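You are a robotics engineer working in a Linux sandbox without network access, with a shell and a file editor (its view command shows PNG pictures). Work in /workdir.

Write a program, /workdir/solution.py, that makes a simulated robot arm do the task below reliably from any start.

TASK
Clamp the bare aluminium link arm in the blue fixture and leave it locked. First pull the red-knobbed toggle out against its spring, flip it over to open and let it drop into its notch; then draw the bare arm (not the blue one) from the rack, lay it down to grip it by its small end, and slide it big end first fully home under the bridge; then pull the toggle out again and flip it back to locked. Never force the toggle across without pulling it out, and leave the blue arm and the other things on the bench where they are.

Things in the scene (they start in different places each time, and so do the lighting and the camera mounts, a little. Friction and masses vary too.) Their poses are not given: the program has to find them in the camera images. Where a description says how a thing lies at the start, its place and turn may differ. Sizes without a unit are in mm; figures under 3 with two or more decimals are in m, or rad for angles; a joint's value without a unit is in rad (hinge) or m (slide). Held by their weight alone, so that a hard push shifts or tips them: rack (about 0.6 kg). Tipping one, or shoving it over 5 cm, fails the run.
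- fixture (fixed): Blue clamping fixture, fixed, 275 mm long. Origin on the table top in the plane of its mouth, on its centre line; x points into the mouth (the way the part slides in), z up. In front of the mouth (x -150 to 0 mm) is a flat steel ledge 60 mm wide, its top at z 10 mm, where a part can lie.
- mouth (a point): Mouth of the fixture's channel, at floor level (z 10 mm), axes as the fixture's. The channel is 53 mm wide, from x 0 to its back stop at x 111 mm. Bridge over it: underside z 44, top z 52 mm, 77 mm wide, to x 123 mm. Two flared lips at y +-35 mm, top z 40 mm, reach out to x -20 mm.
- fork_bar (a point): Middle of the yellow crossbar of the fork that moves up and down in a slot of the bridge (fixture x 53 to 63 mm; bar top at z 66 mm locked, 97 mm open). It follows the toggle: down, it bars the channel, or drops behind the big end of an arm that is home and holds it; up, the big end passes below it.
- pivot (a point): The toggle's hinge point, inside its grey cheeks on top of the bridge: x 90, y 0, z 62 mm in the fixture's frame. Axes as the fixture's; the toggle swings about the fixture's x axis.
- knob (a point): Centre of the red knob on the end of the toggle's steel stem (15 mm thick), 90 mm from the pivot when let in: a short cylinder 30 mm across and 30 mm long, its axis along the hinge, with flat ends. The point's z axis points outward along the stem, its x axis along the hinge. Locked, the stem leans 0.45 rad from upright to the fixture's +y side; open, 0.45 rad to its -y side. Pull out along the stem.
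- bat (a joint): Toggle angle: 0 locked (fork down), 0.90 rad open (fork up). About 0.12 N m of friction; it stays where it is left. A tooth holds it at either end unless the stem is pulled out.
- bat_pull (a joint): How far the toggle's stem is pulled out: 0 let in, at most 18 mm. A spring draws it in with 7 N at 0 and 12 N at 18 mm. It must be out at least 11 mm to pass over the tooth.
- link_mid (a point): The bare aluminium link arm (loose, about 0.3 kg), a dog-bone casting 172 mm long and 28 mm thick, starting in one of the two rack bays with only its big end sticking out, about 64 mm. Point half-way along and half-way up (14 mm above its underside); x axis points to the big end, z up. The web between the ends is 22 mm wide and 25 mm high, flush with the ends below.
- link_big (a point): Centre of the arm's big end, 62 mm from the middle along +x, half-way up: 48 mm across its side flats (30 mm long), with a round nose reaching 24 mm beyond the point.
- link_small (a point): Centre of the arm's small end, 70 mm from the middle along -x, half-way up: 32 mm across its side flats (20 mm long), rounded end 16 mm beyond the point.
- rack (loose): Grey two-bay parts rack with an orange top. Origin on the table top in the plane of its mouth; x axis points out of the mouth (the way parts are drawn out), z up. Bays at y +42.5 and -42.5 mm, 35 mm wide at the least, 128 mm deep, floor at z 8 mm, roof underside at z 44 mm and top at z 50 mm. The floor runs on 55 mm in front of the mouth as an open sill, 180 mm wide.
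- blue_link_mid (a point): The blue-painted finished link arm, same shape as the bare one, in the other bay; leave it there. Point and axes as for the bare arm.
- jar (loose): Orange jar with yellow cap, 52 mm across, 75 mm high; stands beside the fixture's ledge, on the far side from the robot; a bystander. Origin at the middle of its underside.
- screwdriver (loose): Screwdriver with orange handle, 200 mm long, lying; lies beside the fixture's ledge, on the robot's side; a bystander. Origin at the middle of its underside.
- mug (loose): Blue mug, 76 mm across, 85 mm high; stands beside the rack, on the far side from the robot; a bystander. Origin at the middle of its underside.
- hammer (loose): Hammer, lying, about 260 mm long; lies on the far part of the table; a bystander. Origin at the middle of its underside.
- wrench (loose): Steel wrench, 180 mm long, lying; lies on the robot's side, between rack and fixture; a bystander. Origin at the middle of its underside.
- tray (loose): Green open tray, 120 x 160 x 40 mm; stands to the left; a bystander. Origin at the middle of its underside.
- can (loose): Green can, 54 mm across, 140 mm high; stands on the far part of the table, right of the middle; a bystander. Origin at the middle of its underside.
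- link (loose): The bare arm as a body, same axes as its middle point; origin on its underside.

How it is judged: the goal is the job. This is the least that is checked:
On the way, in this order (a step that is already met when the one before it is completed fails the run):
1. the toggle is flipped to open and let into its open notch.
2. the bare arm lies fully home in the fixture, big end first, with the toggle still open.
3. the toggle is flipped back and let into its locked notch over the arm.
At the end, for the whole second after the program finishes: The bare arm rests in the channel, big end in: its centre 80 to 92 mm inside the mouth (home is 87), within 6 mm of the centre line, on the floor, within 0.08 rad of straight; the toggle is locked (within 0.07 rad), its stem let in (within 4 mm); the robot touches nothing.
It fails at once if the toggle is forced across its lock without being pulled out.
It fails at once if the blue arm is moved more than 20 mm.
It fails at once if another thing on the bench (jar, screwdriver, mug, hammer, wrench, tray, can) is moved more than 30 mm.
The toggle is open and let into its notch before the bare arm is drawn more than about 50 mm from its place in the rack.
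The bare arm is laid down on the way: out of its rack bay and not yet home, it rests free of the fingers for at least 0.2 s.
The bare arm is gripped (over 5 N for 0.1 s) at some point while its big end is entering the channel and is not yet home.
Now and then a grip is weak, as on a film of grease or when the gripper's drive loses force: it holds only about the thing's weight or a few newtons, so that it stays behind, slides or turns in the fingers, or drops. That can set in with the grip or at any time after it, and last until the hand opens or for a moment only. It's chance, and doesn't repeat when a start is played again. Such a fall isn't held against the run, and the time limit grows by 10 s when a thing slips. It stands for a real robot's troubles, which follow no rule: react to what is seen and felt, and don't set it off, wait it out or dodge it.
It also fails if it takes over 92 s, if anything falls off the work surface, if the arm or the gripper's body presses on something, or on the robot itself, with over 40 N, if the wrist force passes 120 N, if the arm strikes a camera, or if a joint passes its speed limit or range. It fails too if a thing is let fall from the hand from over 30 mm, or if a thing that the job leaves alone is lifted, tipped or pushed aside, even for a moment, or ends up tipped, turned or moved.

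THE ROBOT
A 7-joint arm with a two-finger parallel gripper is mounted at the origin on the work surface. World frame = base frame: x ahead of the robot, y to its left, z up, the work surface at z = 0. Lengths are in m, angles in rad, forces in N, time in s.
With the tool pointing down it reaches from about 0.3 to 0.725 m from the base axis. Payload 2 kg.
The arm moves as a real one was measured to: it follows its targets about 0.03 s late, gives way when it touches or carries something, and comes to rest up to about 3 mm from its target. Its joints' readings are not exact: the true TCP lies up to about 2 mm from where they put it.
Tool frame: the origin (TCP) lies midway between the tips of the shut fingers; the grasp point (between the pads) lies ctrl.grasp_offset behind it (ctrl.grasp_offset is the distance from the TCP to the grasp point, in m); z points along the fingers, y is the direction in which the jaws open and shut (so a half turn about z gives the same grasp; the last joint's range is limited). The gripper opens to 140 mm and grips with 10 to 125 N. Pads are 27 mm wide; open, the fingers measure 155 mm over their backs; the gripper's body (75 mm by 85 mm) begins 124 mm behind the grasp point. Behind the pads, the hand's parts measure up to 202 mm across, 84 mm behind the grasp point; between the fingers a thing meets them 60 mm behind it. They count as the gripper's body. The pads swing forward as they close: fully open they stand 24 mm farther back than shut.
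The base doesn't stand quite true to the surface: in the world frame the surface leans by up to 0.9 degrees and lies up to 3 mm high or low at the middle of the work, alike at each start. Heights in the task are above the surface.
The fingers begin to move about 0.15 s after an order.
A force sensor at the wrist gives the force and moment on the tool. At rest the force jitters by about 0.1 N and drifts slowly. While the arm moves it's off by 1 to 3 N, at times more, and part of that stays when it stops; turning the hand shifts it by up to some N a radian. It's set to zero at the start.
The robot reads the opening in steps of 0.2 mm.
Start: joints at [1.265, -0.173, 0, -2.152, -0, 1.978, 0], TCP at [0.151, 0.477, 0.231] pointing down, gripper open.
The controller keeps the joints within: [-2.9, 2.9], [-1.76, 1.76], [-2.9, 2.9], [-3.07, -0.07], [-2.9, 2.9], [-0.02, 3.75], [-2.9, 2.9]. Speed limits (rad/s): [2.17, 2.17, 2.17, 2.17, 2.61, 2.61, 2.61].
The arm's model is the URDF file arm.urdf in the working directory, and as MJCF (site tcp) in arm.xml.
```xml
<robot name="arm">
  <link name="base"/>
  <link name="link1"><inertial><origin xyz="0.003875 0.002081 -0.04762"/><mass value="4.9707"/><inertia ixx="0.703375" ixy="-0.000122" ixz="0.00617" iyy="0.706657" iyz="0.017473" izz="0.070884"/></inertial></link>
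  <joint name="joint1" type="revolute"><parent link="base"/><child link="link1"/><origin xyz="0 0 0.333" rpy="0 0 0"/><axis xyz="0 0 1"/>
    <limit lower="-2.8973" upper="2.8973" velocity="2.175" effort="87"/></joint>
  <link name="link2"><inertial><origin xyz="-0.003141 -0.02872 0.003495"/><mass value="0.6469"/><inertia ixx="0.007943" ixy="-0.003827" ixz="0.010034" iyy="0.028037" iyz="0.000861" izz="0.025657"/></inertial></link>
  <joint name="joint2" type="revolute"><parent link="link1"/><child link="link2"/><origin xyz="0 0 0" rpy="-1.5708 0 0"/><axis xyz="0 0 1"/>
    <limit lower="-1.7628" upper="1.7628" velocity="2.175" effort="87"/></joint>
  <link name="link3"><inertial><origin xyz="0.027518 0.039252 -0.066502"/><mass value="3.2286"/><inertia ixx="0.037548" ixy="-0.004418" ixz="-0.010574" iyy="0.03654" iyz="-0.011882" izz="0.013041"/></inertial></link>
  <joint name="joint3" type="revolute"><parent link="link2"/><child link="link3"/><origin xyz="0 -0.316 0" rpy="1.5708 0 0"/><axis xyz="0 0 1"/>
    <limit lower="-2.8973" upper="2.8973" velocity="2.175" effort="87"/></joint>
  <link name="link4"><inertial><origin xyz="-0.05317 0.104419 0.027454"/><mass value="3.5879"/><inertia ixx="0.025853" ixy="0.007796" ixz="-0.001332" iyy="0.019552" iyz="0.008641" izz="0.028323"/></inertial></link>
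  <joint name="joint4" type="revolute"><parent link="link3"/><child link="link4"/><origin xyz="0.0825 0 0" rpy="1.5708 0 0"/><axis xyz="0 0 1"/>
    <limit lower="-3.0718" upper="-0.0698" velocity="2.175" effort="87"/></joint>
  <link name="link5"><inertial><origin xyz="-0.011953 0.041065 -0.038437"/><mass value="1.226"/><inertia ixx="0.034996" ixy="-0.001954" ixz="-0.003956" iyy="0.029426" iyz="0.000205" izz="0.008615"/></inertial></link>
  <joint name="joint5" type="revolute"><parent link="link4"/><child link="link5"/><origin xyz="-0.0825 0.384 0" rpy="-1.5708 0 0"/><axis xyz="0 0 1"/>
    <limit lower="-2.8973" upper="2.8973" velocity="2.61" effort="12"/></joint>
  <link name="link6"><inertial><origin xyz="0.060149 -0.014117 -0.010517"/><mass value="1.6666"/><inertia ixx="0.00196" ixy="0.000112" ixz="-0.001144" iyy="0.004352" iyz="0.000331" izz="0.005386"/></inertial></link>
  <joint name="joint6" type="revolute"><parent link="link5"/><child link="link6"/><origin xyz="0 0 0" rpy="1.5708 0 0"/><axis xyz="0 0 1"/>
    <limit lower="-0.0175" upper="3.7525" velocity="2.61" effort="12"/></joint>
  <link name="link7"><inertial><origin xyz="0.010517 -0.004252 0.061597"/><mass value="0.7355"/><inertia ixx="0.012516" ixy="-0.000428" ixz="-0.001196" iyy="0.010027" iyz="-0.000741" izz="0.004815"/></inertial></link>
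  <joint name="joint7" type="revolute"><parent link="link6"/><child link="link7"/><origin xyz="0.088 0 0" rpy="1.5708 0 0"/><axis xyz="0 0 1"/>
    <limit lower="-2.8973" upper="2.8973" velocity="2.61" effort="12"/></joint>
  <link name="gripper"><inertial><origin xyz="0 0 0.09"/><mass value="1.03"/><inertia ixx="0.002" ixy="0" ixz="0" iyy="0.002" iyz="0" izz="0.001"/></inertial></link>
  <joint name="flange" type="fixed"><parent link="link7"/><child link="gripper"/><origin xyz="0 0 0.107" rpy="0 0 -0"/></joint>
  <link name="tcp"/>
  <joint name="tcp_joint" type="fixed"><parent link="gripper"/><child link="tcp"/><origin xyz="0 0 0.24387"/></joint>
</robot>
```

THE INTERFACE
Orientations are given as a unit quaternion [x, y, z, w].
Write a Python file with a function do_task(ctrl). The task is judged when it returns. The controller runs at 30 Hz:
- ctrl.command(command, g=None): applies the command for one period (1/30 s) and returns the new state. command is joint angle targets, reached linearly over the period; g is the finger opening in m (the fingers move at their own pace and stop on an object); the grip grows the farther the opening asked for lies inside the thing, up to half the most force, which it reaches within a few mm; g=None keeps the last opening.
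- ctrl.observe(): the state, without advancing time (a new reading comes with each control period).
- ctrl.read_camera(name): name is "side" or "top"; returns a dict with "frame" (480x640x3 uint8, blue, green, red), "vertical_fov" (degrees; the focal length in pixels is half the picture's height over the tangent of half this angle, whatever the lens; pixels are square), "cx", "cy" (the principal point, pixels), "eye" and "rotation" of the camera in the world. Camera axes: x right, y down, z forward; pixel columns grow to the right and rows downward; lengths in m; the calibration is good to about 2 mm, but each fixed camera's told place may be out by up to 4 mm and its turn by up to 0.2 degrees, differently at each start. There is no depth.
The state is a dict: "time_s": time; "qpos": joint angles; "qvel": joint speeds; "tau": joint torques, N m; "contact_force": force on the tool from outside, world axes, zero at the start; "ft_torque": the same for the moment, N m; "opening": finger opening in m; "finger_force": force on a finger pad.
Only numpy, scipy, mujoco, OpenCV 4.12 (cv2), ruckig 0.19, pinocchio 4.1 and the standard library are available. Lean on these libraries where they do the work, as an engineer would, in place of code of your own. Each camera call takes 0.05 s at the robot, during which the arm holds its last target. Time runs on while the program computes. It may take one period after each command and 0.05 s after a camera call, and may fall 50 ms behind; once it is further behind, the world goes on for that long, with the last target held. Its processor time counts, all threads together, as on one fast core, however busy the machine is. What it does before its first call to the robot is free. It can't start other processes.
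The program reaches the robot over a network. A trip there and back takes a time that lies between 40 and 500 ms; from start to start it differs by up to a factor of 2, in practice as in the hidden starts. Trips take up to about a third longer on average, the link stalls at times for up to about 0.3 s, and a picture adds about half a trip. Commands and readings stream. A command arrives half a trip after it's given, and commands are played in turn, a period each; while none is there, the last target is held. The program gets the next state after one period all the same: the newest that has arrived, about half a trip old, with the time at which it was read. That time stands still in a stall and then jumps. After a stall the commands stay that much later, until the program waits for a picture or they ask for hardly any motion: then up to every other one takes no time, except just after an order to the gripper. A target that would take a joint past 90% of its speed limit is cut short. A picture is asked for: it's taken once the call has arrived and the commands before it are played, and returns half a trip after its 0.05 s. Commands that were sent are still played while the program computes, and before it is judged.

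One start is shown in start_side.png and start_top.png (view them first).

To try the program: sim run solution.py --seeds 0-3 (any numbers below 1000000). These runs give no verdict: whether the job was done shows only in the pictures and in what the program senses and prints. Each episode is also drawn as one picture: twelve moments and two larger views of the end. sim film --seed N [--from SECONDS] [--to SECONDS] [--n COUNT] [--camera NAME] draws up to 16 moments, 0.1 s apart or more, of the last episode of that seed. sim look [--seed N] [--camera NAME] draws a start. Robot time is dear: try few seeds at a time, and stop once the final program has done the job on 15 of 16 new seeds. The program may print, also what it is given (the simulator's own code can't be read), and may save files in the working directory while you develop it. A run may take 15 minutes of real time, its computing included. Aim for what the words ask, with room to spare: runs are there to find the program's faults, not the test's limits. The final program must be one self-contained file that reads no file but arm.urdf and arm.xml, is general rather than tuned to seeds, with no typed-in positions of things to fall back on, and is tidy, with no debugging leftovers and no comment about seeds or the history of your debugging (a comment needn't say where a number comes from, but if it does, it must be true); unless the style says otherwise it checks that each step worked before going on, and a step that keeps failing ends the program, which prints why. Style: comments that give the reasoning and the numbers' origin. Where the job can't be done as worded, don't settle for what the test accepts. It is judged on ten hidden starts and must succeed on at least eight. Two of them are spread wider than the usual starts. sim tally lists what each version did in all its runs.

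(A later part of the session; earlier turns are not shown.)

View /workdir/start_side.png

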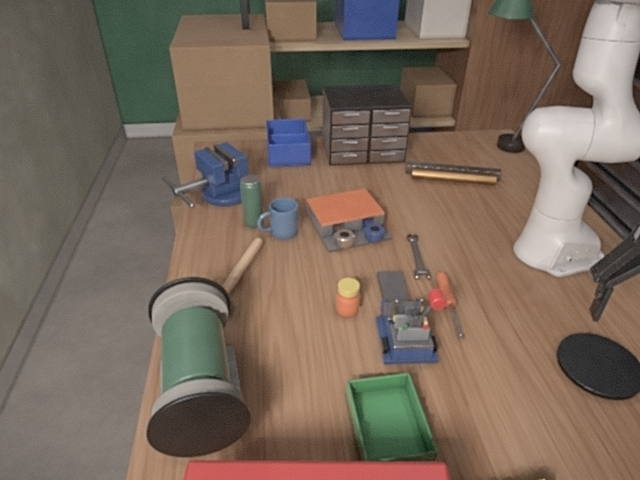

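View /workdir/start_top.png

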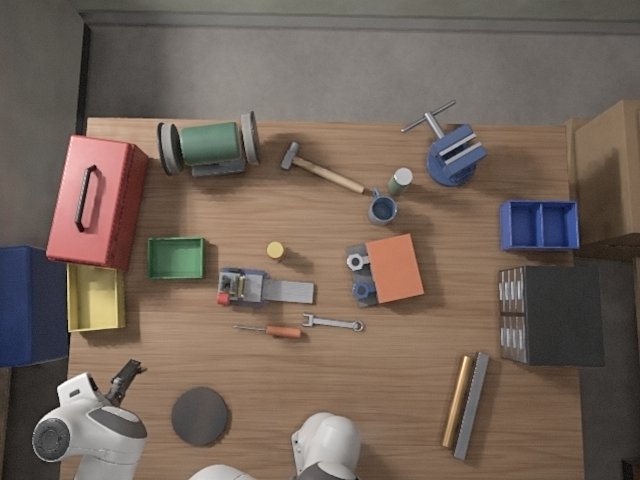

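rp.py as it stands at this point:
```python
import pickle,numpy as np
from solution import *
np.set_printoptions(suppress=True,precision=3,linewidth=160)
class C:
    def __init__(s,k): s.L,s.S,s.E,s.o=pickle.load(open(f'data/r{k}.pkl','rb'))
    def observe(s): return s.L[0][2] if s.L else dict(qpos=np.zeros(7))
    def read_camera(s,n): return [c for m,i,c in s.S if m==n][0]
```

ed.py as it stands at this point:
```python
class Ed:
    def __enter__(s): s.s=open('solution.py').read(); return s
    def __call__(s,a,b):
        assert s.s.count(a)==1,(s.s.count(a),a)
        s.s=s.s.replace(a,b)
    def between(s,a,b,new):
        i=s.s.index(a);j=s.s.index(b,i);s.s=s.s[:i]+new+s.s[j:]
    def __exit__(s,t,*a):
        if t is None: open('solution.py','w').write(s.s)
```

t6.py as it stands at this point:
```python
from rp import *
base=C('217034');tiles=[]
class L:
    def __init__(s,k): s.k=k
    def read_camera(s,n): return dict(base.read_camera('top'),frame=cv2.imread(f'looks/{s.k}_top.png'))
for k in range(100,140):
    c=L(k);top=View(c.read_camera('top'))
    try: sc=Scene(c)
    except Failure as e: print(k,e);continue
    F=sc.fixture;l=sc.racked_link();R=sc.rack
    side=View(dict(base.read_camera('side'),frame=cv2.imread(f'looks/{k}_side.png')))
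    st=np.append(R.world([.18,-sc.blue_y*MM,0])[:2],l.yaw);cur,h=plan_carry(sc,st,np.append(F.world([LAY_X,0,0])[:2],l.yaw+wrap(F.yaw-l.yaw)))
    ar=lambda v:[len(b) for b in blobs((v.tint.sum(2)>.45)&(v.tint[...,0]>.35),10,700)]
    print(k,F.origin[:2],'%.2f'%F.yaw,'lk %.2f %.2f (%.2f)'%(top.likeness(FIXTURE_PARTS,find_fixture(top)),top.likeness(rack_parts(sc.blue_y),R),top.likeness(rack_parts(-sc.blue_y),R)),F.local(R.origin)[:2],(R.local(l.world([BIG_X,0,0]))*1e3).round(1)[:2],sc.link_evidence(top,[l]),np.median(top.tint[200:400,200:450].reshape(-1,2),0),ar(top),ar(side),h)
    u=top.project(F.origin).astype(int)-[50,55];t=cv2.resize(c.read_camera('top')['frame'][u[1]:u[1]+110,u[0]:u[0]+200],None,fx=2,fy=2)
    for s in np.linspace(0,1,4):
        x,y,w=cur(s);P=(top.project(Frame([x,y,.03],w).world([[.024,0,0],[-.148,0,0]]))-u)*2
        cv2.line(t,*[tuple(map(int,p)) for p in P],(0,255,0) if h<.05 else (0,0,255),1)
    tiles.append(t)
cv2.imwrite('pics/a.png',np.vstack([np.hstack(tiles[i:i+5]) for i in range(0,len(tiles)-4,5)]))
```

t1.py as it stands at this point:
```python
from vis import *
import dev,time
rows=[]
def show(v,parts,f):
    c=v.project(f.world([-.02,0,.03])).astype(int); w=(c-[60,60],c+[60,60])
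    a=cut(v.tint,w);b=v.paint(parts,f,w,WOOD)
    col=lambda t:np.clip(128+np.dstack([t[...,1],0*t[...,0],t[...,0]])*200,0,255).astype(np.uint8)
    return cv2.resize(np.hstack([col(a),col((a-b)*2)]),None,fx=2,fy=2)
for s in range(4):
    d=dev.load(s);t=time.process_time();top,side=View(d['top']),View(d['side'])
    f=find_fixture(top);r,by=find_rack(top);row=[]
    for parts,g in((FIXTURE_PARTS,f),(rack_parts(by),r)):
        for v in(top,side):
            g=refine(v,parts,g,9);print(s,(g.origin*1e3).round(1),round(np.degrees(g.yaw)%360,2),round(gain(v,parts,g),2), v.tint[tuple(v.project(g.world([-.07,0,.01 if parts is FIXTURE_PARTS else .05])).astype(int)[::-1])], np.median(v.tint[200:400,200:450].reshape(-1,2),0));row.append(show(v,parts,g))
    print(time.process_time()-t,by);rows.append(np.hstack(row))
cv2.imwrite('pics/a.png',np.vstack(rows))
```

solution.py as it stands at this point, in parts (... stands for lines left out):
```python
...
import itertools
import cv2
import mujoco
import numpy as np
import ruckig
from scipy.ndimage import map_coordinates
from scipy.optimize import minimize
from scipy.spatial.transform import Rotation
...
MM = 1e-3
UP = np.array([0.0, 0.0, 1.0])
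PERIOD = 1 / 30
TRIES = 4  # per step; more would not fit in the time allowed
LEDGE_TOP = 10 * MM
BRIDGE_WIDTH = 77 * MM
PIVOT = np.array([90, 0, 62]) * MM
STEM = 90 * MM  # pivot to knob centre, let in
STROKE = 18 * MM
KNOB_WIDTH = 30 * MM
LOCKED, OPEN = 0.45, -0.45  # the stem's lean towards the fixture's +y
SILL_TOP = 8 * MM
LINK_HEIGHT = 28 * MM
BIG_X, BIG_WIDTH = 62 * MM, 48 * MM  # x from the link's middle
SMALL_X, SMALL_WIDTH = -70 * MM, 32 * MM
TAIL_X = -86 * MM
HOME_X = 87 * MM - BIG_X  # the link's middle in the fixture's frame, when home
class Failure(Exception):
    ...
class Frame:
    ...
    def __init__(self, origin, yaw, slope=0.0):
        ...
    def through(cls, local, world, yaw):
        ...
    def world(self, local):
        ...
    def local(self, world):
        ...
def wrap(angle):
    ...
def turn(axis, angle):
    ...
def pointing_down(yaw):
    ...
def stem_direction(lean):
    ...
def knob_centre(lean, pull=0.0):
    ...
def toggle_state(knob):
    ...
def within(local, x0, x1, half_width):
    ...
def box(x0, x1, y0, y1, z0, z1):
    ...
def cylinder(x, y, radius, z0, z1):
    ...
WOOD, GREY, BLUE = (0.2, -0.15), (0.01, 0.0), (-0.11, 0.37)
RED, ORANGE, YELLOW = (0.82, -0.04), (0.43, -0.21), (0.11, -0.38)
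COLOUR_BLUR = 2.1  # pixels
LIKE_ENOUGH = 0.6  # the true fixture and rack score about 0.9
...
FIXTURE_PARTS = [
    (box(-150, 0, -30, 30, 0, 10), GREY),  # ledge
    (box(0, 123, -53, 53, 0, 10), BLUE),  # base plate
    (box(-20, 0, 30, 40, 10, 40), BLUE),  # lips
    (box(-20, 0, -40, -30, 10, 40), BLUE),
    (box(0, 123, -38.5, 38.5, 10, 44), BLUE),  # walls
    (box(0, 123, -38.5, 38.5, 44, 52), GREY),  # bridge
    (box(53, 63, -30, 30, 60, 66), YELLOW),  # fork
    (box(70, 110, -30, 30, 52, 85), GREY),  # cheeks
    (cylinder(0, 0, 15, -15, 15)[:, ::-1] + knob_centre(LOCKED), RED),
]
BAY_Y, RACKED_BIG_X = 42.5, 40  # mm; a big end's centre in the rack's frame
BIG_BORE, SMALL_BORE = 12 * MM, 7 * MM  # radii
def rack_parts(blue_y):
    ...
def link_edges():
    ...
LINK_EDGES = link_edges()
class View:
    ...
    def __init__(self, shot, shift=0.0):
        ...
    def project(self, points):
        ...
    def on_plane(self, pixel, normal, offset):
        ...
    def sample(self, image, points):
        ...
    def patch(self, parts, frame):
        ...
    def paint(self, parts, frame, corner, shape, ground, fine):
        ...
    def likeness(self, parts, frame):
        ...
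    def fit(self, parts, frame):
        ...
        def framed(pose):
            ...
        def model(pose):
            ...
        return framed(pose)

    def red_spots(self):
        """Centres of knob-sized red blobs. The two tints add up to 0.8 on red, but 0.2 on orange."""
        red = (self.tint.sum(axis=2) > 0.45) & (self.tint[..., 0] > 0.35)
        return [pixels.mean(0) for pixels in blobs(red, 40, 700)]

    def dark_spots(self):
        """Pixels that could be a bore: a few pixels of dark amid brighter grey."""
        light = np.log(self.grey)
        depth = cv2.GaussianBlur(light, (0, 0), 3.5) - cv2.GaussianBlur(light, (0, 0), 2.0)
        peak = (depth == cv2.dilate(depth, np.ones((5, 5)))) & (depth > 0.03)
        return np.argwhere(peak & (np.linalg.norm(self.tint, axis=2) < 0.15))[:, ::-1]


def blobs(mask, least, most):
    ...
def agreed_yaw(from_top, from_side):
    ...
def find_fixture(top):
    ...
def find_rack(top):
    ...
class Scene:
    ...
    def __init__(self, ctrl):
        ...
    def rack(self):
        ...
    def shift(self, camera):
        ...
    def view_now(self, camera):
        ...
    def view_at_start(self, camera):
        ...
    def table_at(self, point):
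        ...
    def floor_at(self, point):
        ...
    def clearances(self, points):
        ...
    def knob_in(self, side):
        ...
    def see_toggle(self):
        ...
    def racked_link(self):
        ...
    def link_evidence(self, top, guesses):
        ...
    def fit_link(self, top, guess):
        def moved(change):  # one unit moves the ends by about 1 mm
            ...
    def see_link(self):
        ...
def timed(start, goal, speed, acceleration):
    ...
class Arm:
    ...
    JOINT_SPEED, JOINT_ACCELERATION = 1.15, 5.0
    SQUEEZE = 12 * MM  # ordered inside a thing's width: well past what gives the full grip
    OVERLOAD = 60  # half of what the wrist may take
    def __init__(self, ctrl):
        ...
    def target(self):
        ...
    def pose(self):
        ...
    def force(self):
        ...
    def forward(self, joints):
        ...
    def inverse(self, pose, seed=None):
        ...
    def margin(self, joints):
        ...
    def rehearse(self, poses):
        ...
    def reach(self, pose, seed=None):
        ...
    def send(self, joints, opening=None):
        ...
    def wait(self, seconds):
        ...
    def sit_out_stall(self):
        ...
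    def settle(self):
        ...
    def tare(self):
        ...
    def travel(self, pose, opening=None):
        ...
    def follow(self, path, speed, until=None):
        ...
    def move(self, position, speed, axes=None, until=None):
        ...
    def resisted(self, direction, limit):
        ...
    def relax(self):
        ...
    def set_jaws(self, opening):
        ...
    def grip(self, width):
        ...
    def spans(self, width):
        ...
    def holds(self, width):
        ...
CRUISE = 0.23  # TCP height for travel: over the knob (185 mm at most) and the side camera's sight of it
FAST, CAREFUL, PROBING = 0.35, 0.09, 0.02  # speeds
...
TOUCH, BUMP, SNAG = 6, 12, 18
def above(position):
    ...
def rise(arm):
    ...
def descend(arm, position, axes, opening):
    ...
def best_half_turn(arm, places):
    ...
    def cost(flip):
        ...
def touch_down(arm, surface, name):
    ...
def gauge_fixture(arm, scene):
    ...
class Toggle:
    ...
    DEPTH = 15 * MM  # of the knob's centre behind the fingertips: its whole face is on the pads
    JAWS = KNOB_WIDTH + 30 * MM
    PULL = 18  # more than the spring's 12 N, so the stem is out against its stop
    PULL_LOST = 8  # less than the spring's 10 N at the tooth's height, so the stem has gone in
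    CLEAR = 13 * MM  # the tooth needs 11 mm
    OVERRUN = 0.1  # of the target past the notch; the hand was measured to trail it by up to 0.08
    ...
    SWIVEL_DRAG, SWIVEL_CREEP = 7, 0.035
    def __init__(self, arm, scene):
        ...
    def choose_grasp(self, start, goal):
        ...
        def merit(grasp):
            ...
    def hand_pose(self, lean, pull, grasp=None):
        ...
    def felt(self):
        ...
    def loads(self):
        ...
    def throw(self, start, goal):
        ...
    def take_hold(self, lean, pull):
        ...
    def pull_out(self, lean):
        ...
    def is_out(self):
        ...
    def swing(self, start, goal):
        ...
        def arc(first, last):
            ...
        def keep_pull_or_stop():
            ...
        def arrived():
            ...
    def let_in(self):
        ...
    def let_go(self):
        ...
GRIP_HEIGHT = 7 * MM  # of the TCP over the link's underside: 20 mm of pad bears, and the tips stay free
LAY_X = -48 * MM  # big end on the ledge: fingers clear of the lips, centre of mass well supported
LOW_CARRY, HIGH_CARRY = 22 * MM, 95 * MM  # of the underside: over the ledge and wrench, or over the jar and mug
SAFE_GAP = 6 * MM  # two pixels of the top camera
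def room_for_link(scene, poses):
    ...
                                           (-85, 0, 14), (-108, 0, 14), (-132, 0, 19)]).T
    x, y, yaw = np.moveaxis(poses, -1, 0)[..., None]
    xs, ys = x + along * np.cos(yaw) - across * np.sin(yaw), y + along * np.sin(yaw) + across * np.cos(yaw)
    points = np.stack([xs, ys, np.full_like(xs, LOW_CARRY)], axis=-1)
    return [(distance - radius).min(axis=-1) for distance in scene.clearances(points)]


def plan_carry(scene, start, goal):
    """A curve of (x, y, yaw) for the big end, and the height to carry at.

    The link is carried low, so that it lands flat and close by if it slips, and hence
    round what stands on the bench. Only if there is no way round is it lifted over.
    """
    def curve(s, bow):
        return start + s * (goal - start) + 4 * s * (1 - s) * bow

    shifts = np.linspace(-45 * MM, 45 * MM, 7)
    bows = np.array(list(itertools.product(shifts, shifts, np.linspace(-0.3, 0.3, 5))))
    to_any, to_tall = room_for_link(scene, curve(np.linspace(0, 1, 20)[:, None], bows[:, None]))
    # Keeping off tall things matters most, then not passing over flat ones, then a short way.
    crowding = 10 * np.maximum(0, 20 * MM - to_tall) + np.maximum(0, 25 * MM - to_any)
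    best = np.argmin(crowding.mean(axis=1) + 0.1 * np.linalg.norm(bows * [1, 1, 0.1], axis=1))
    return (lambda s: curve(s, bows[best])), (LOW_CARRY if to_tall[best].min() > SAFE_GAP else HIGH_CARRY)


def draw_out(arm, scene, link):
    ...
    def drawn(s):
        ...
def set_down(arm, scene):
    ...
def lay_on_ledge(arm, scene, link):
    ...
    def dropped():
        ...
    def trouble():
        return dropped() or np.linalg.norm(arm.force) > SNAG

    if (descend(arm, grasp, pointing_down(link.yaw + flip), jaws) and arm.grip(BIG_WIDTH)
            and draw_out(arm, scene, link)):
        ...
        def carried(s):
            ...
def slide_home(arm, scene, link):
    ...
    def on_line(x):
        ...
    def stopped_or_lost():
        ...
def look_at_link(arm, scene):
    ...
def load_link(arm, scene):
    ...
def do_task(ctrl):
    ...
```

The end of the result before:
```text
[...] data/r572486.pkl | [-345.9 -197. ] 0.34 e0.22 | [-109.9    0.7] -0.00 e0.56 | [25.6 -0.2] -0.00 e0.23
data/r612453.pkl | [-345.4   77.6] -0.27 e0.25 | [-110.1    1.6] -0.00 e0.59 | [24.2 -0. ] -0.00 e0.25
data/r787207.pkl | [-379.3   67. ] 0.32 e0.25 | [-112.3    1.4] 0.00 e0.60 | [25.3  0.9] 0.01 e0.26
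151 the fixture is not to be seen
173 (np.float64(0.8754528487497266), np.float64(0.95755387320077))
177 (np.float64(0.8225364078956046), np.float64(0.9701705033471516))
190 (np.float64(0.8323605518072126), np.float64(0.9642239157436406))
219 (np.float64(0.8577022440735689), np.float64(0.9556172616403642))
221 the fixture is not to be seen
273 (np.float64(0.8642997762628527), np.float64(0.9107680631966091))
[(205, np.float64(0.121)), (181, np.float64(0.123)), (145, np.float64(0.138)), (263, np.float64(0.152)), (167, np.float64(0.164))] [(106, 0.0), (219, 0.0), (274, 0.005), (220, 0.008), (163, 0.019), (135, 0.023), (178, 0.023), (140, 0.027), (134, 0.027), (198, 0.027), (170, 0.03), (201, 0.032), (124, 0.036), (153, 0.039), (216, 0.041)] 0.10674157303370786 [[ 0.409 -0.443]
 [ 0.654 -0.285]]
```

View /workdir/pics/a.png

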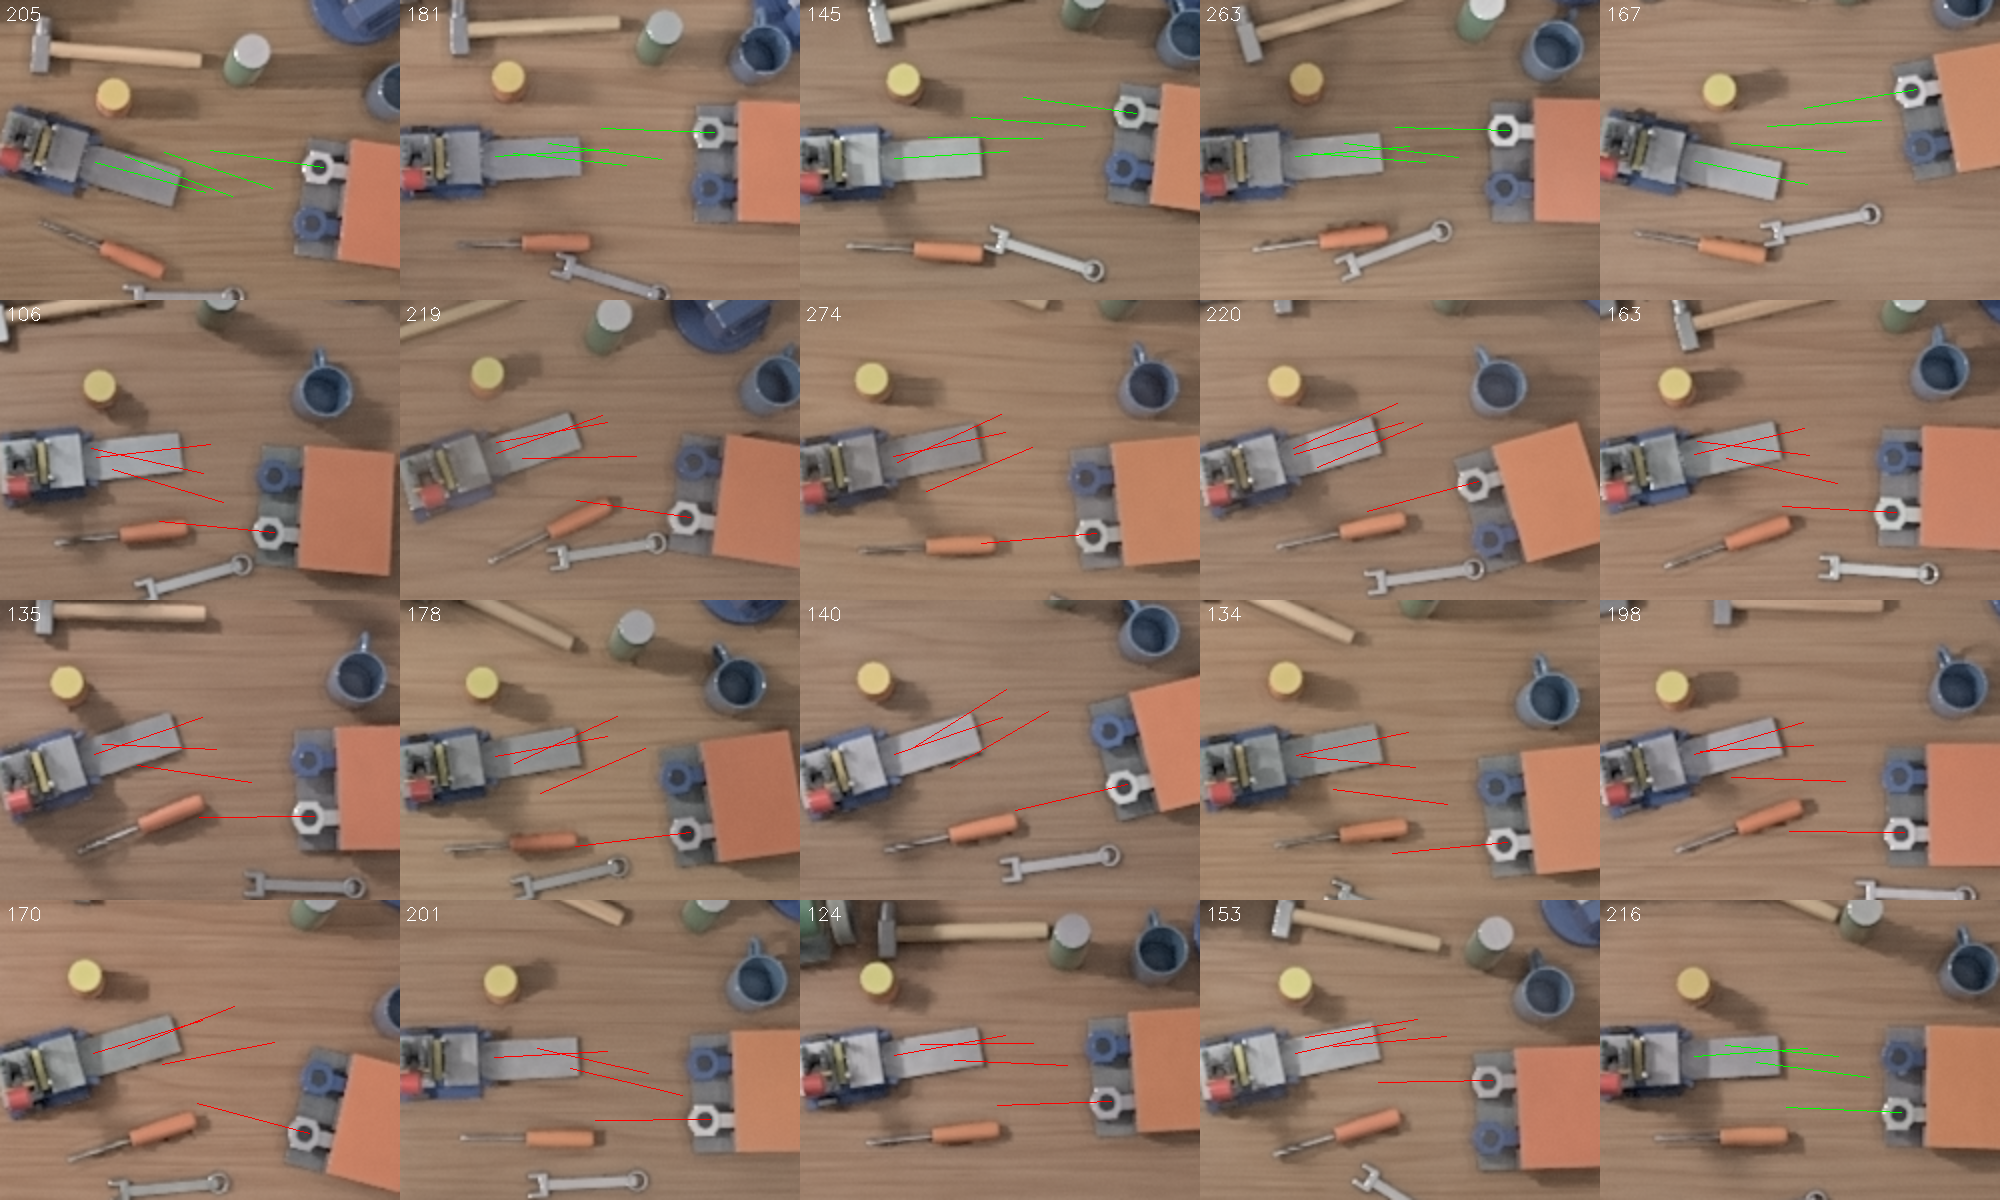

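```bash
cd /workdir; for s in 151 221 177 190; do f=$(sim look --seed $s --camera side | sed 's/picture: //'); mv $f looks/${s}_side.png; done; python3 - <<'E'
from rp import *
base=C('217034');T=[];U=[]
for k in(151,221,177,190):
    im=cv2.imread(f'looks/{k}_top.png');v=View(dict(base.read_camera('top'),frame=im));t=v.tint[200:330,180:340]
    print(k,t.sum(2).max(),t[...,0].max(),v.wood,[((t.sum(2)>a)&(t[...,0]>b)).sum() for a,b in((.45,.35),(.35,.3),(.3,.25))],v.red_spots())
    T.append(cv2.resize(im[200:330,180:340],None,fx=3,fy=3));U.append(cv2.resize(cv2.imread(f'looks/{k}_side.png')[230:390,320:480],None,fx=3,fy=3))
cv2.imwrite('pics/a.png',np.vstack([np.hstack(T),np.hstack(U)]))
E
```

View /workdir/pics/a.png

```text
151 0.5029608 0.5576305 [ 0.184 -0.152] [np.int64(28), np.int64(69), np.int64(84)] []
221 0.57630944 0.6141002 [ 0.205 -0.172] [np.int64(39), np.int64(78), np.int64(106)] []
177 0.5421902 0.5845488 [ 0.189 -0.154] [np.int64(44), np.int64(79), np.int64(92)] [array([227.886, 270.205])]
190 0.6037377 0.6439869 [ 0.227 -0.154] [np.int64(50), np.int64(83), np.int64(103)] [array([ 81.204, 233.571]), array([242.7 , 256.14])]
```

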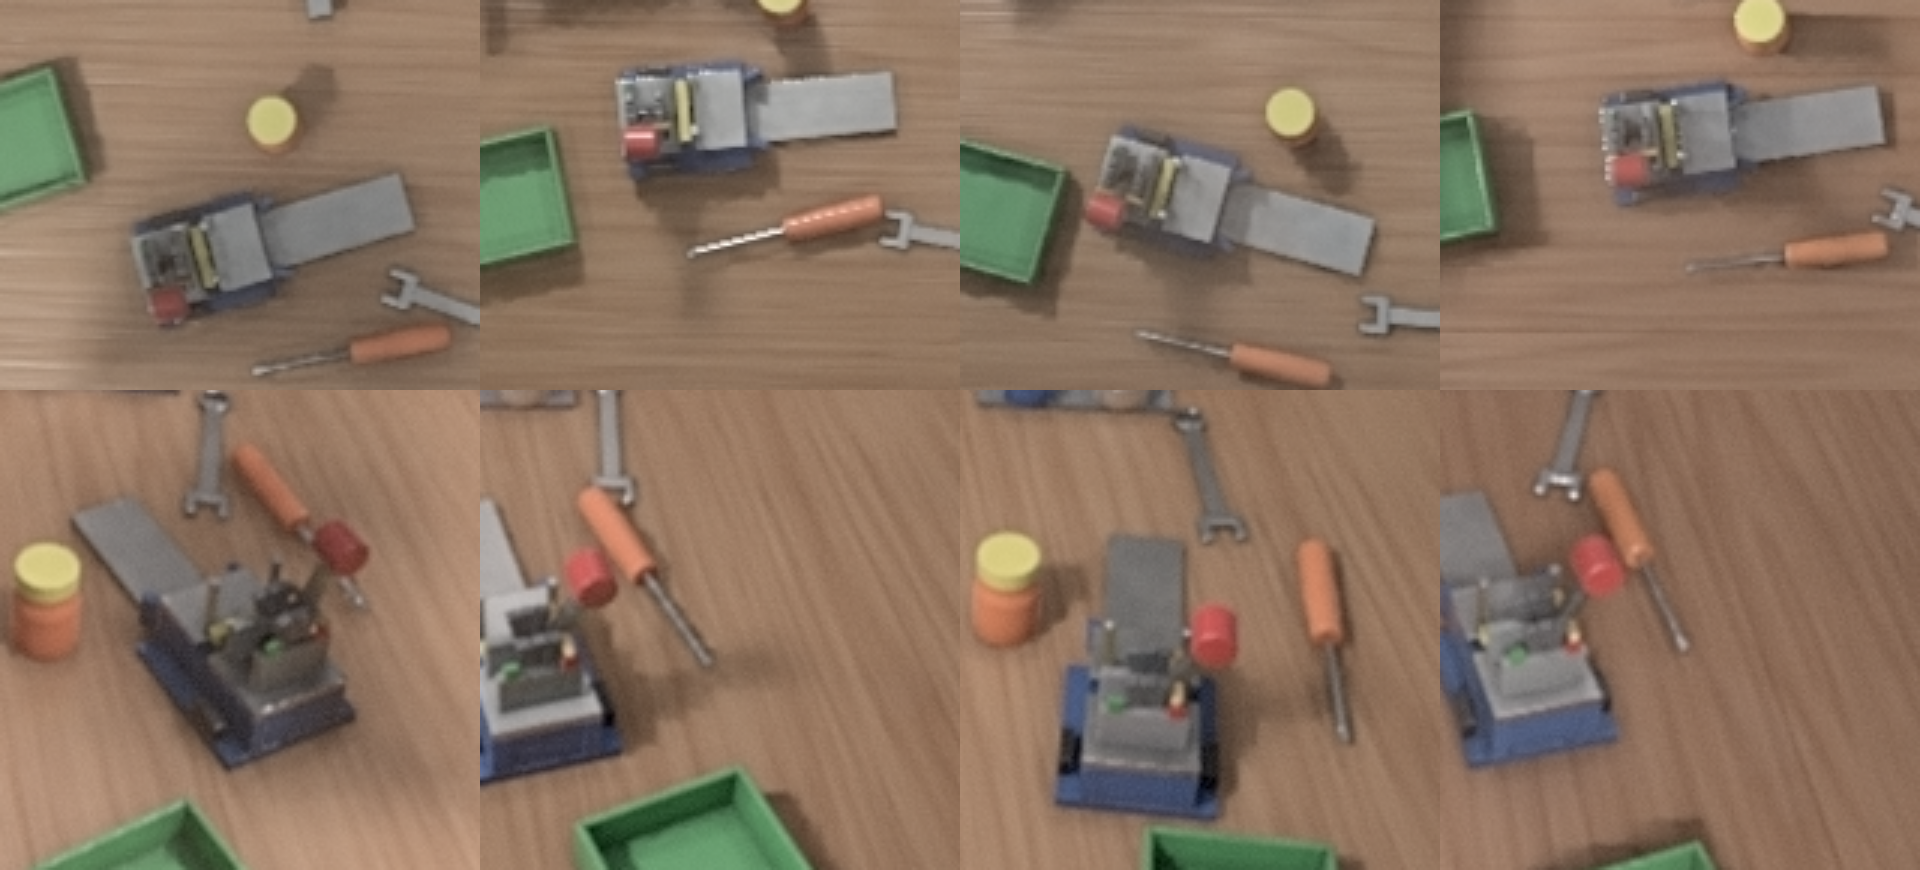

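```bash
cd /workdir; python3 - <<'E'
from ed import Ed
with Ed() as r:
    r.between('        """Centres of knob-sized','\n    def dark_spots','''        """Centres of knob-sized red blobs, the surest first.

        The two tints add up to 0.2 on orange and 0.8 on red, or 0.5 where glare washes it out.
        """
        redness = np.where(self.tint[..., 0] > 0.27, self.tint.sum(axis=2), 0)
        return [pixels.mean(0) for level in (0.45, 0.35, 0.27) for pixels in blobs(redness > level, 40, 700)]
''')
    r('''    to_any, to_tall = room_for_link(scene, curve(np.linspace(0, 1, 20)[:, None], bows[:, None]))
    # Keeping off tall things matters most, then not passing over flat ones, then a short way.
    crowding = 10 * np.maximum(0, 20 * MM - to_tall) + np.maximum(0, 25 * MM - to_any)
''','''    poses = curve(np.linspace(0, 1, 20)[:, None], bows[:, None])
    to_any, to_tall = room_for_link(scene, poses)
    # The big end must come up to the lips from the front, within a wide funnel.
    x, y, _ = np.moveaxis(scene.fixture.local(poses * [1, 1, 0]), -1, 0)
    past_funnel = x - LAY_X + 0.3 * np.minimum(np.abs(y), 50 * MM)
    # The lips and tall things matter most, then not passing over flat ones, then a short way.
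    crowding = (100 * np.maximum(0, past_funnel) + 10 * np.maximum(0, 20 * MM - to_tall)
                + np.maximum(0, 25 * MM - to_any))
''')
E
OMP_NUM_THREADS=1 python3 t8.py | cut -c1-200
cat > inj.py <<'E'

_cmd=_Rec.command;_G=[None];_DONE={}
def _inj(s,q,g=None):
    if g is not None:_G[0]=g
    mode=int(abs(_SHOTS[0][2]['eye'][0])*1e9)%10**6
    plan={572486:('plan_carry',36,.062),490133:('swing',28,.04),385095:('plan_carry',75,.062),787207:('draw_out',30,.056)}[mode]
    ev=[i for n,i in _EV if n==plan[0]]
    if ev:
        k=len(_LOG)-ev[0]-plan[1]
        if 0<=k<9: g=plan[2]
        if k==9: g=_G[0]
        if k==0: print('INJECT',plan)
    return _cmd(s,q,g)
_Rec.command=_inj
E
cat solution.py dbg_tail.py inj.py > dbg_inj.py; sim run dbg_inj.py --seeds 1,5,103,106 > out.txt; grep -v -e relax -e take_hold -e pull_out -e gauge out.txt
```

```text
151 (np.float64(0.8406811653051894), np.float64(0.9357245178273319))
173 (np.float64(0.8754528487497266), np.float64(0.95755387320077))
177 (np.float64(0.8218055548325894), np.float64(0.970992654433546))
190 (np.float64(0.8354845032289495), np.float64(0.9642537006401888))
219 (np.float64(0.8577022440735689), np.float64(0.9556172616403642))
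221 (np.float64(0.8791755518141582), np.float64(0.9479104592427475))
273 (np.float64(0.862463891244481), np.float64(0.9102158754446095))
[(205, np.float64(0.121)), (181, np.float64(0.123)), (145, np.float64(0.138)), (263, np.float64(0.152)), (167, np.float64(0.164))] [(106, 0.0), (219, 0.0), (274, 0.005), (220, 0.008), (163, 0.019), (1
 [ 0.654 -0.285]]
seed 1: ran (70.83 s, 0.42 s of it while the program computed)
  peaks (forces smoothed over 0.04 s; joint_speed as a share of its limit): {'wrist_N': 24.03, 'joint_speed': 0.61}
  printed:
    16.5 grip True | tcp [ 88.6  31.6 130.2] F [-3.6  2.2  1.7] jaw 27.7 63
    20.8 swing None | tcp [ 90.8 -41.7 147.3] F [  0.2  15.2 -11.4] jaw 27.7 63 [-0.445   0.0199] [16.8 -8.8]
    21.9 let_in None | tcp [ 90.5 -32.2 130.9] F [-1.2  3.   0.5] jaw 27.7 65 [-0.4251  0.001 ] [ 0.8 -3. ]
    23.6 see_toggle [-0.4578, -0.0001] | tcp [ 91.7 -30.8 234. ] F [-0.5 -0.   3.7] jaw 60.1 0
    27.2 grip True | tcp [-286.8 -176.1   15.1] F [-0.   0.3 -2.4] jaw 45.0 65
    29.1 draw_out True | tcp [-156.7 -129.5   27.7] F [ 1.   0.4 -3.4] jaw 45.0 65
    29.1 plan_carry [0.022] | tcp [-156.7 -129.5   27.7] F [ 1.   0.4 -3.4] jaw 45.0 65
    INJECT ('plan_carry', 36, 0.062)
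    34.5 see_link [-145.4  -78.5   -0. ] 0.284 | tcp [143.  248.8 226.6] F [-0.9 -1.6  0.4] jaw 72.0 0
    link at x -145, y -79 mm from the mouth; gripping it again
    38.4 grip True | tcp [-85.9 -60.9   8. ] F [-1.8  5.  27.3] jaw 47.9 80
    38.4 draw_out True | tcp [-85.9 -60.9   8. ] F [-1.8  5.  27.3] jaw 47.9 80
    38.4 plan_carry [0.095] | tcp [-85.9 -60.9   8. ] F [-1.8  5.  27.3] jaw 47.9 80
    46.8 see_link [-109.     0.6   10. ] 0.005 | tcp [142.9 248.7 226.7] F [-1.1 -2.1  3.2] jaw 72.0 0
    50.7 grip True | tcp [-179.     0.    19.3] F [ 0.  -0.   1.1] jaw 28.8 63
    55.4 slide_home True | tcp [-44.6  -0.6  19.2] F [0.2 0.  0.4] jaw 56.0 0
    57.5 see_link [25.6 -0.4 10. ] -0.000 | tcp [142.2 249.1 227.1] F [-0.  -0.6  0.2] jaw 56.0 0
    62.1 grip True | tcp [ 90.  -32.3 129.3] F [-0.4  0.1  0.8] jaw 27.7 64
    66.4 swing None | tcp [ 88.8  39.9 145.1] F [  3.1 -14.3 -13.2] jaw 27.7 63 [0.451  0.0172] [18.2  7.1]
    67.4 let_in None | tcp [ 88.7  31.5 128.8] F [ 0.7 -5.9 -1.2] jaw 27.7 64 [ 0.4465 -0.0012] [3.6 4.8]
    69.1 see_toggle [0.4463, -0.0003] | tcp [ 89.4  32.  232.5] F [0.1 0.5 2.3] jaw 60.1 0
    done: the link is home and the toggle is locked
    KEY 572486 fixture [0.4814 0.1569 0.0014] 1.32 shift [ 2.3 -7.3  1.4] rack [-340.9 -149.9    0. ] 0.342 42.5
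seed 5: ran (69.19 s, 0.56 s of it while the program computed)
  peaks (forces smoothed over 0.04 s; joint_speed as a share of its limit): {'wrist_N': 26.79, 'joint_speed': 0.71}
  printed:
    15.6 grip True | tcp [ 91.2  35.6 128.3] F [1.2 2.8 1.4] jaw 27.7 64
    INJECT ('swing', 28, 0.04)
    18.7 swing None | tcp [ 90.6  -6.7 164.8] F [0.4 0.1 0. ] jaw 25.9 65 [-0.0637  0.028 ] [-0.  -0.1]
    18.7 let_in None | tcp [ 90.6  -6.7 164.8] F [0.4 0.1 0. ] jaw 25.9 65 [-0.0637  0.028 ] [-0.  -0.1]
    20.2 see_toggle [0.0883, 0.0095] | tcp [ 91.6  -5.5 234.5] F [-0.1  0.4  3.7] jaw 60.1 0
    toggle 0.54 rad from its notch and 10 mm out; gripping it again
    23.6 grip True | tcp [ 90.4   4.2 146.6] F [0.  1.5 0.4] jaw 27.7 65
    26.9 swing None | tcp [ 90.4 -43.1 146.1] F [  1.   14.  -11.6] jaw 27.7 63 [-0.4406  0.0191] [16.5 -7.7]
    28.0 let_in None | tcp [ 90.4 -33.7 129.6] F [0.3 2.6 2.1] jaw 27.7 65 [-0.4205  0.0002] [-0.9 -3.3]
    29.8 see_toggle [-0.4472, -0.0021] | tcp [ 92.1 -32.1 233.7] F [0.3 0.7 2.2] jaw 60.1 0
    33.5 grip True | tcp [-314.8  161.3   15.1] F [ 0.4  0.7 -0.7] jaw 45.0 65
    35.3 draw_out True | tcp [-197.4  148.4   48.4] F [ 0.6 -0.5 -2.8] jaw 45.0 65
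    35.3 plan_carry [0.095] | tcp [-197.4  148.4   48.4] F [ 0.6 -0.5 -2.8] jaw 45.0 65
    45.1 see_link [-109.8    0.4   10. ] 0.014 | tcp [264.7 158.6 225.1] F [ 0.5 -0.1  3.4] jaw 72.0 0
    49.0 grip True | tcp [-179.7   -0.8   19.1] F [-0.2  0.3 -0.7] jaw 28.8 63
    53.7 slide_home True | tcp [-44.7  -0.6  19. ] F [0.1 0.2 0.1] jaw 56.0 0
    56.1 see_link [25.5  0.1 10. ] 0.001 | tcp [264.4 158.  224.6] F [0.7 0.2 0.1] jaw 56.0 0
    60.4 grip True | tcp [ 90.4 -32.1 129.2] F [-0.1  0.7  0.1] jaw 27.9 63
    64.9 swing None | tcp [ 89.6  39.9 144.3] F [ -0.4 -16.4 -17.8] jaw 27.7 62 [0.4514 0.0165] [23.1  7. ]
    65.8 let_in None | tcp [ 89.5  31.7 127.9] F [-0.5 -5.1 -2.9] jaw 27.7 64 [ 0.4495 -0.0018] [4.8 3.3]
    67.5 see_toggle [0.4501, -0.0002] | tcp [ 89.8  32.8 231.3] F [0.3 0.3 1.9] jaw 60.1 0
    done: the link is home and the toggle is locked
    KEY 490133 fixture [0.5254 0.1291 0.001 ] 1.86 shift [-1.1 -0.5  1. ] rack [-358.8  123.8    0. ] -0.114 -42.5
seed 103: ran (70.38 s, 0.47 s of it while the program computed)
  peaks (forces smoothed over 0.04 s; joint_speed as a share of its limit): {'wrist_N': 29.12, 'joint_speed': 0.61}
  printed:
    16.7 grip True | tcp [ 86.6  29.4 131.9] F [-3.9  2.1  1.4] jaw 27.7 63
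    21.8 swing None | tcp [ 90.1 -43.3 147.2] F [ -0.6  16.6 -11.3] jaw 27.4 63 [-0.4394  0.0202] [ 17.2 -10.2]
    23.0 let_in None | tcp [ 89.6 -33.7 130.8] F [-1.1  3.6  2. ] jaw 27.7 65 [-0.4167  0.0013] [-0.4 -4.1]
    24.7 see_toggle [-0.4671, -0.0002] | tcp [ 90.4 -32.2 233.3] F [-0.   0.8  2.7] jaw 60.1 0
    28.5 grip True | tcp [-320.2   86.4   15.7] F [-0.2 -1.2 -2. ] jaw 45.0 65
    INJECT ('draw_out', 30, 0.056)
    29.8 draw_out False | tcp [-259.9  107.7   34.5] F [-0.3 -0.6  0.7] jaw 49.3 0
    33.4 see_link [-313.5   87.6    8. ] 0.295 | tcp [166.9 258.6 225.5] F [-0.5 -0.9  0.2] jaw 72.0 0
    link at x -314, y 88 mm from the mouth; gripping it again
    37.3 grip True | tcp [-253.9  105.8   14.3] F [-0.3  0.9  3. ] jaw 45.2 62
    38.6 draw_out True | tcp [-208.9  121.9   48.2] F [-0.7 -0.2 -2. ] jaw 45.2 62
    38.6 plan_carry [0.022] | tcp [-208.9  121.9   48.2] F [-0.7 -0.2 -2. ] jaw 45.2 62
    46.4 see_link [-109.7    1.1   10. ] 0.008 | tcp [167.7 260.6 225.7] F [ 0.1 -0.   2.6] jaw 72.0 0
    50.4 grip True | tcp [-179.9    0.3   19.2] F [ 0.2 -0.8  0.4] jaw 28.8 63
    55.1 slide_home True | tcp [-45.6  -0.5  19.2] F [ 0.  -0.2 -0.2] jaw 56.0 0
    57.4 see_link [25.2  1.2 10. ] 0.014 | tcp [167.6 260.1 225.4] F [-0.  -0.1  0.3] jaw 56.0 0
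    61.7 grip True | tcp [ 89.2 -34.6 128.4] F [-1.1  0.5  0.9] jaw 27.7 64
    65.9 swing None | tcp [ 88.7  37.4 146.1] F [  3.5 -16.4 -15.9] jaw 27.7 63 [0.4427 0.0168] [21.4  8.1]
    66.8 let_in None | tcp [ 88.6  29.  129.7] F [ 0.5 -2.1  1.7] jaw 27.7 66 [ 0.4373 -0.0016] [-0.6  2.7]
    68.7 see_toggle [0.4503, -0.0001] | tcp [ 89.7  28.5 229.1] F [0.2 0.1 1. ] jaw 60.1 0
    done: the link is home and the toggle is locked
    KEY 787207 fixture [0.5125 0.1853 0.0017] 1.52 shift [-2.1 -8.7  1.7] rack [-344.4   33.6    0. ] 0.329 -42.5
seed 106: ran (70.93 s, 0.66 s of it while the program computed)
  peaks (forces smoothed over 0.04 s; joint_speed as a share of its limit): {'wrist_N': 24.61, 'joint_speed': 0.87}
  printed:
    16.2 grip True | tcp [ 92.2  33.4 129.6] F [2.4 1.7 1.8] jaw 27.7 65
    20.9 swing None | tcp [ 91.5 -40.7 148.6] F [  2.   19.8 -13.3] jaw 27.4 64 [-0.4548  0.0206] [ 20.6 -11.9]
    21.9 let_in None | tcp [ 91.8 -31.1 132.4] F [0.1 1.3 6.9] jaw 27.4 67 [-0.4349  0.0019] [-5.7 -4.1]
    23.7 see_toggle [-0.4618, 0.0006] | tcp [ 92.2 -29.8 233.5] F [-0.4  0.4  2.9] jaw 60.1 0
    28.0 grip True | tcp [-263.7  137.5   15.1] F [-0.2  0.1 -1.3] jaw 45.2 65
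    29.8 draw_out True | tcp [-151.3  114.5   48.9] F [ 0.4 -0.5 -2.2] jaw 45.2 65
    29.8 plan_carry [0.095] | tcp [-151.3  114.5   48.9] F [ 0.4 -0.5 -2.2] jaw 45.2 65
    INJECT ('plan_carry', 75, 0.062)
    36.3 see_link [-114.4  -25.6   10. ] 0.311 | tcp [254.5 140.1 226.6] F [0.5 0.3 0.3] jaw 72.0 0
    link at x -114, y -26 mm from the mouth; gripping it again
    40.1 grip True | tcp [-55.4  -6.5  17. ] F [-1.  -0.  -0.6] jaw 45.2 65
    40.1 draw_out True | tcp [-55.4  -6.5  17. ] F [-1.  -0.  -0.6] jaw 45.2 65
    40.1 plan_carry [0.022] | tcp [-55.4  -6.5  17. ] F [-1.  -0.  -0.6] jaw 45.2 65
    45.9 see_link [-110.1    0.6   10. ] 0.008 | tcp [253.9 140.  225.9] F [0.5 0.1 2.2] jaw 72.0 0
    49.9 grip True | tcp [-180.1   -0.2   19.4] F [-0.1  0.2 -0.6] jaw 28.8 63
    54.6 slide_home True | tcp [-45.5  -0.9  19.2] F [-0.2  0.4  0.1] jaw 56.0 0
    56.9 see_link [24.8 -0.6 10. ] -0.008 | tcp [254.4 140.3 226. ] F [0.3 0.1 0.2] jaw 56.0 0
    61.4 grip True | tcp [ 91.4 -30.4 130.6] F [1.1 0.  0.1] jaw 27.7 64
    66.7 swing None | tcp [ 89.8  42.3 144. ] F [  0.4 -13.9 -14.1] jaw 27.7 63 [0.4532 0.0171] [18.8  6.3]
    67.5 let_in None | tcp [ 89.8  34.  127.5] F [-0.1  2.4 11. ] jaw 27.7 66 [ 0.4515 -0.0014] [-10.9   2.7]
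    69.2 see_toggle [0.4479, 0.0001] | tcp [ 90.2  35.  232.5] F [ 0.1 -0.1  2.7] jaw 60.1 0
    done: the link is home and the toggle is locked
    KEY 385095 fixture [0.5031 0.0501 0.0001] 1.65 shift [-1.4  2.1  0.1] rack [-313.9  104.3    0. ] -0.204 -42.5
seed 1 drawn, picture: /workdir/pics/film_22_1.png
seed 5 drawn, picture: /workdir/pics/film_22_5.png
seed 103 drawn, picture: /workdir/pics/film_22_103.png
seed 106 drawn, picture: /workdir/pics/film_22_106.png
4 run
```

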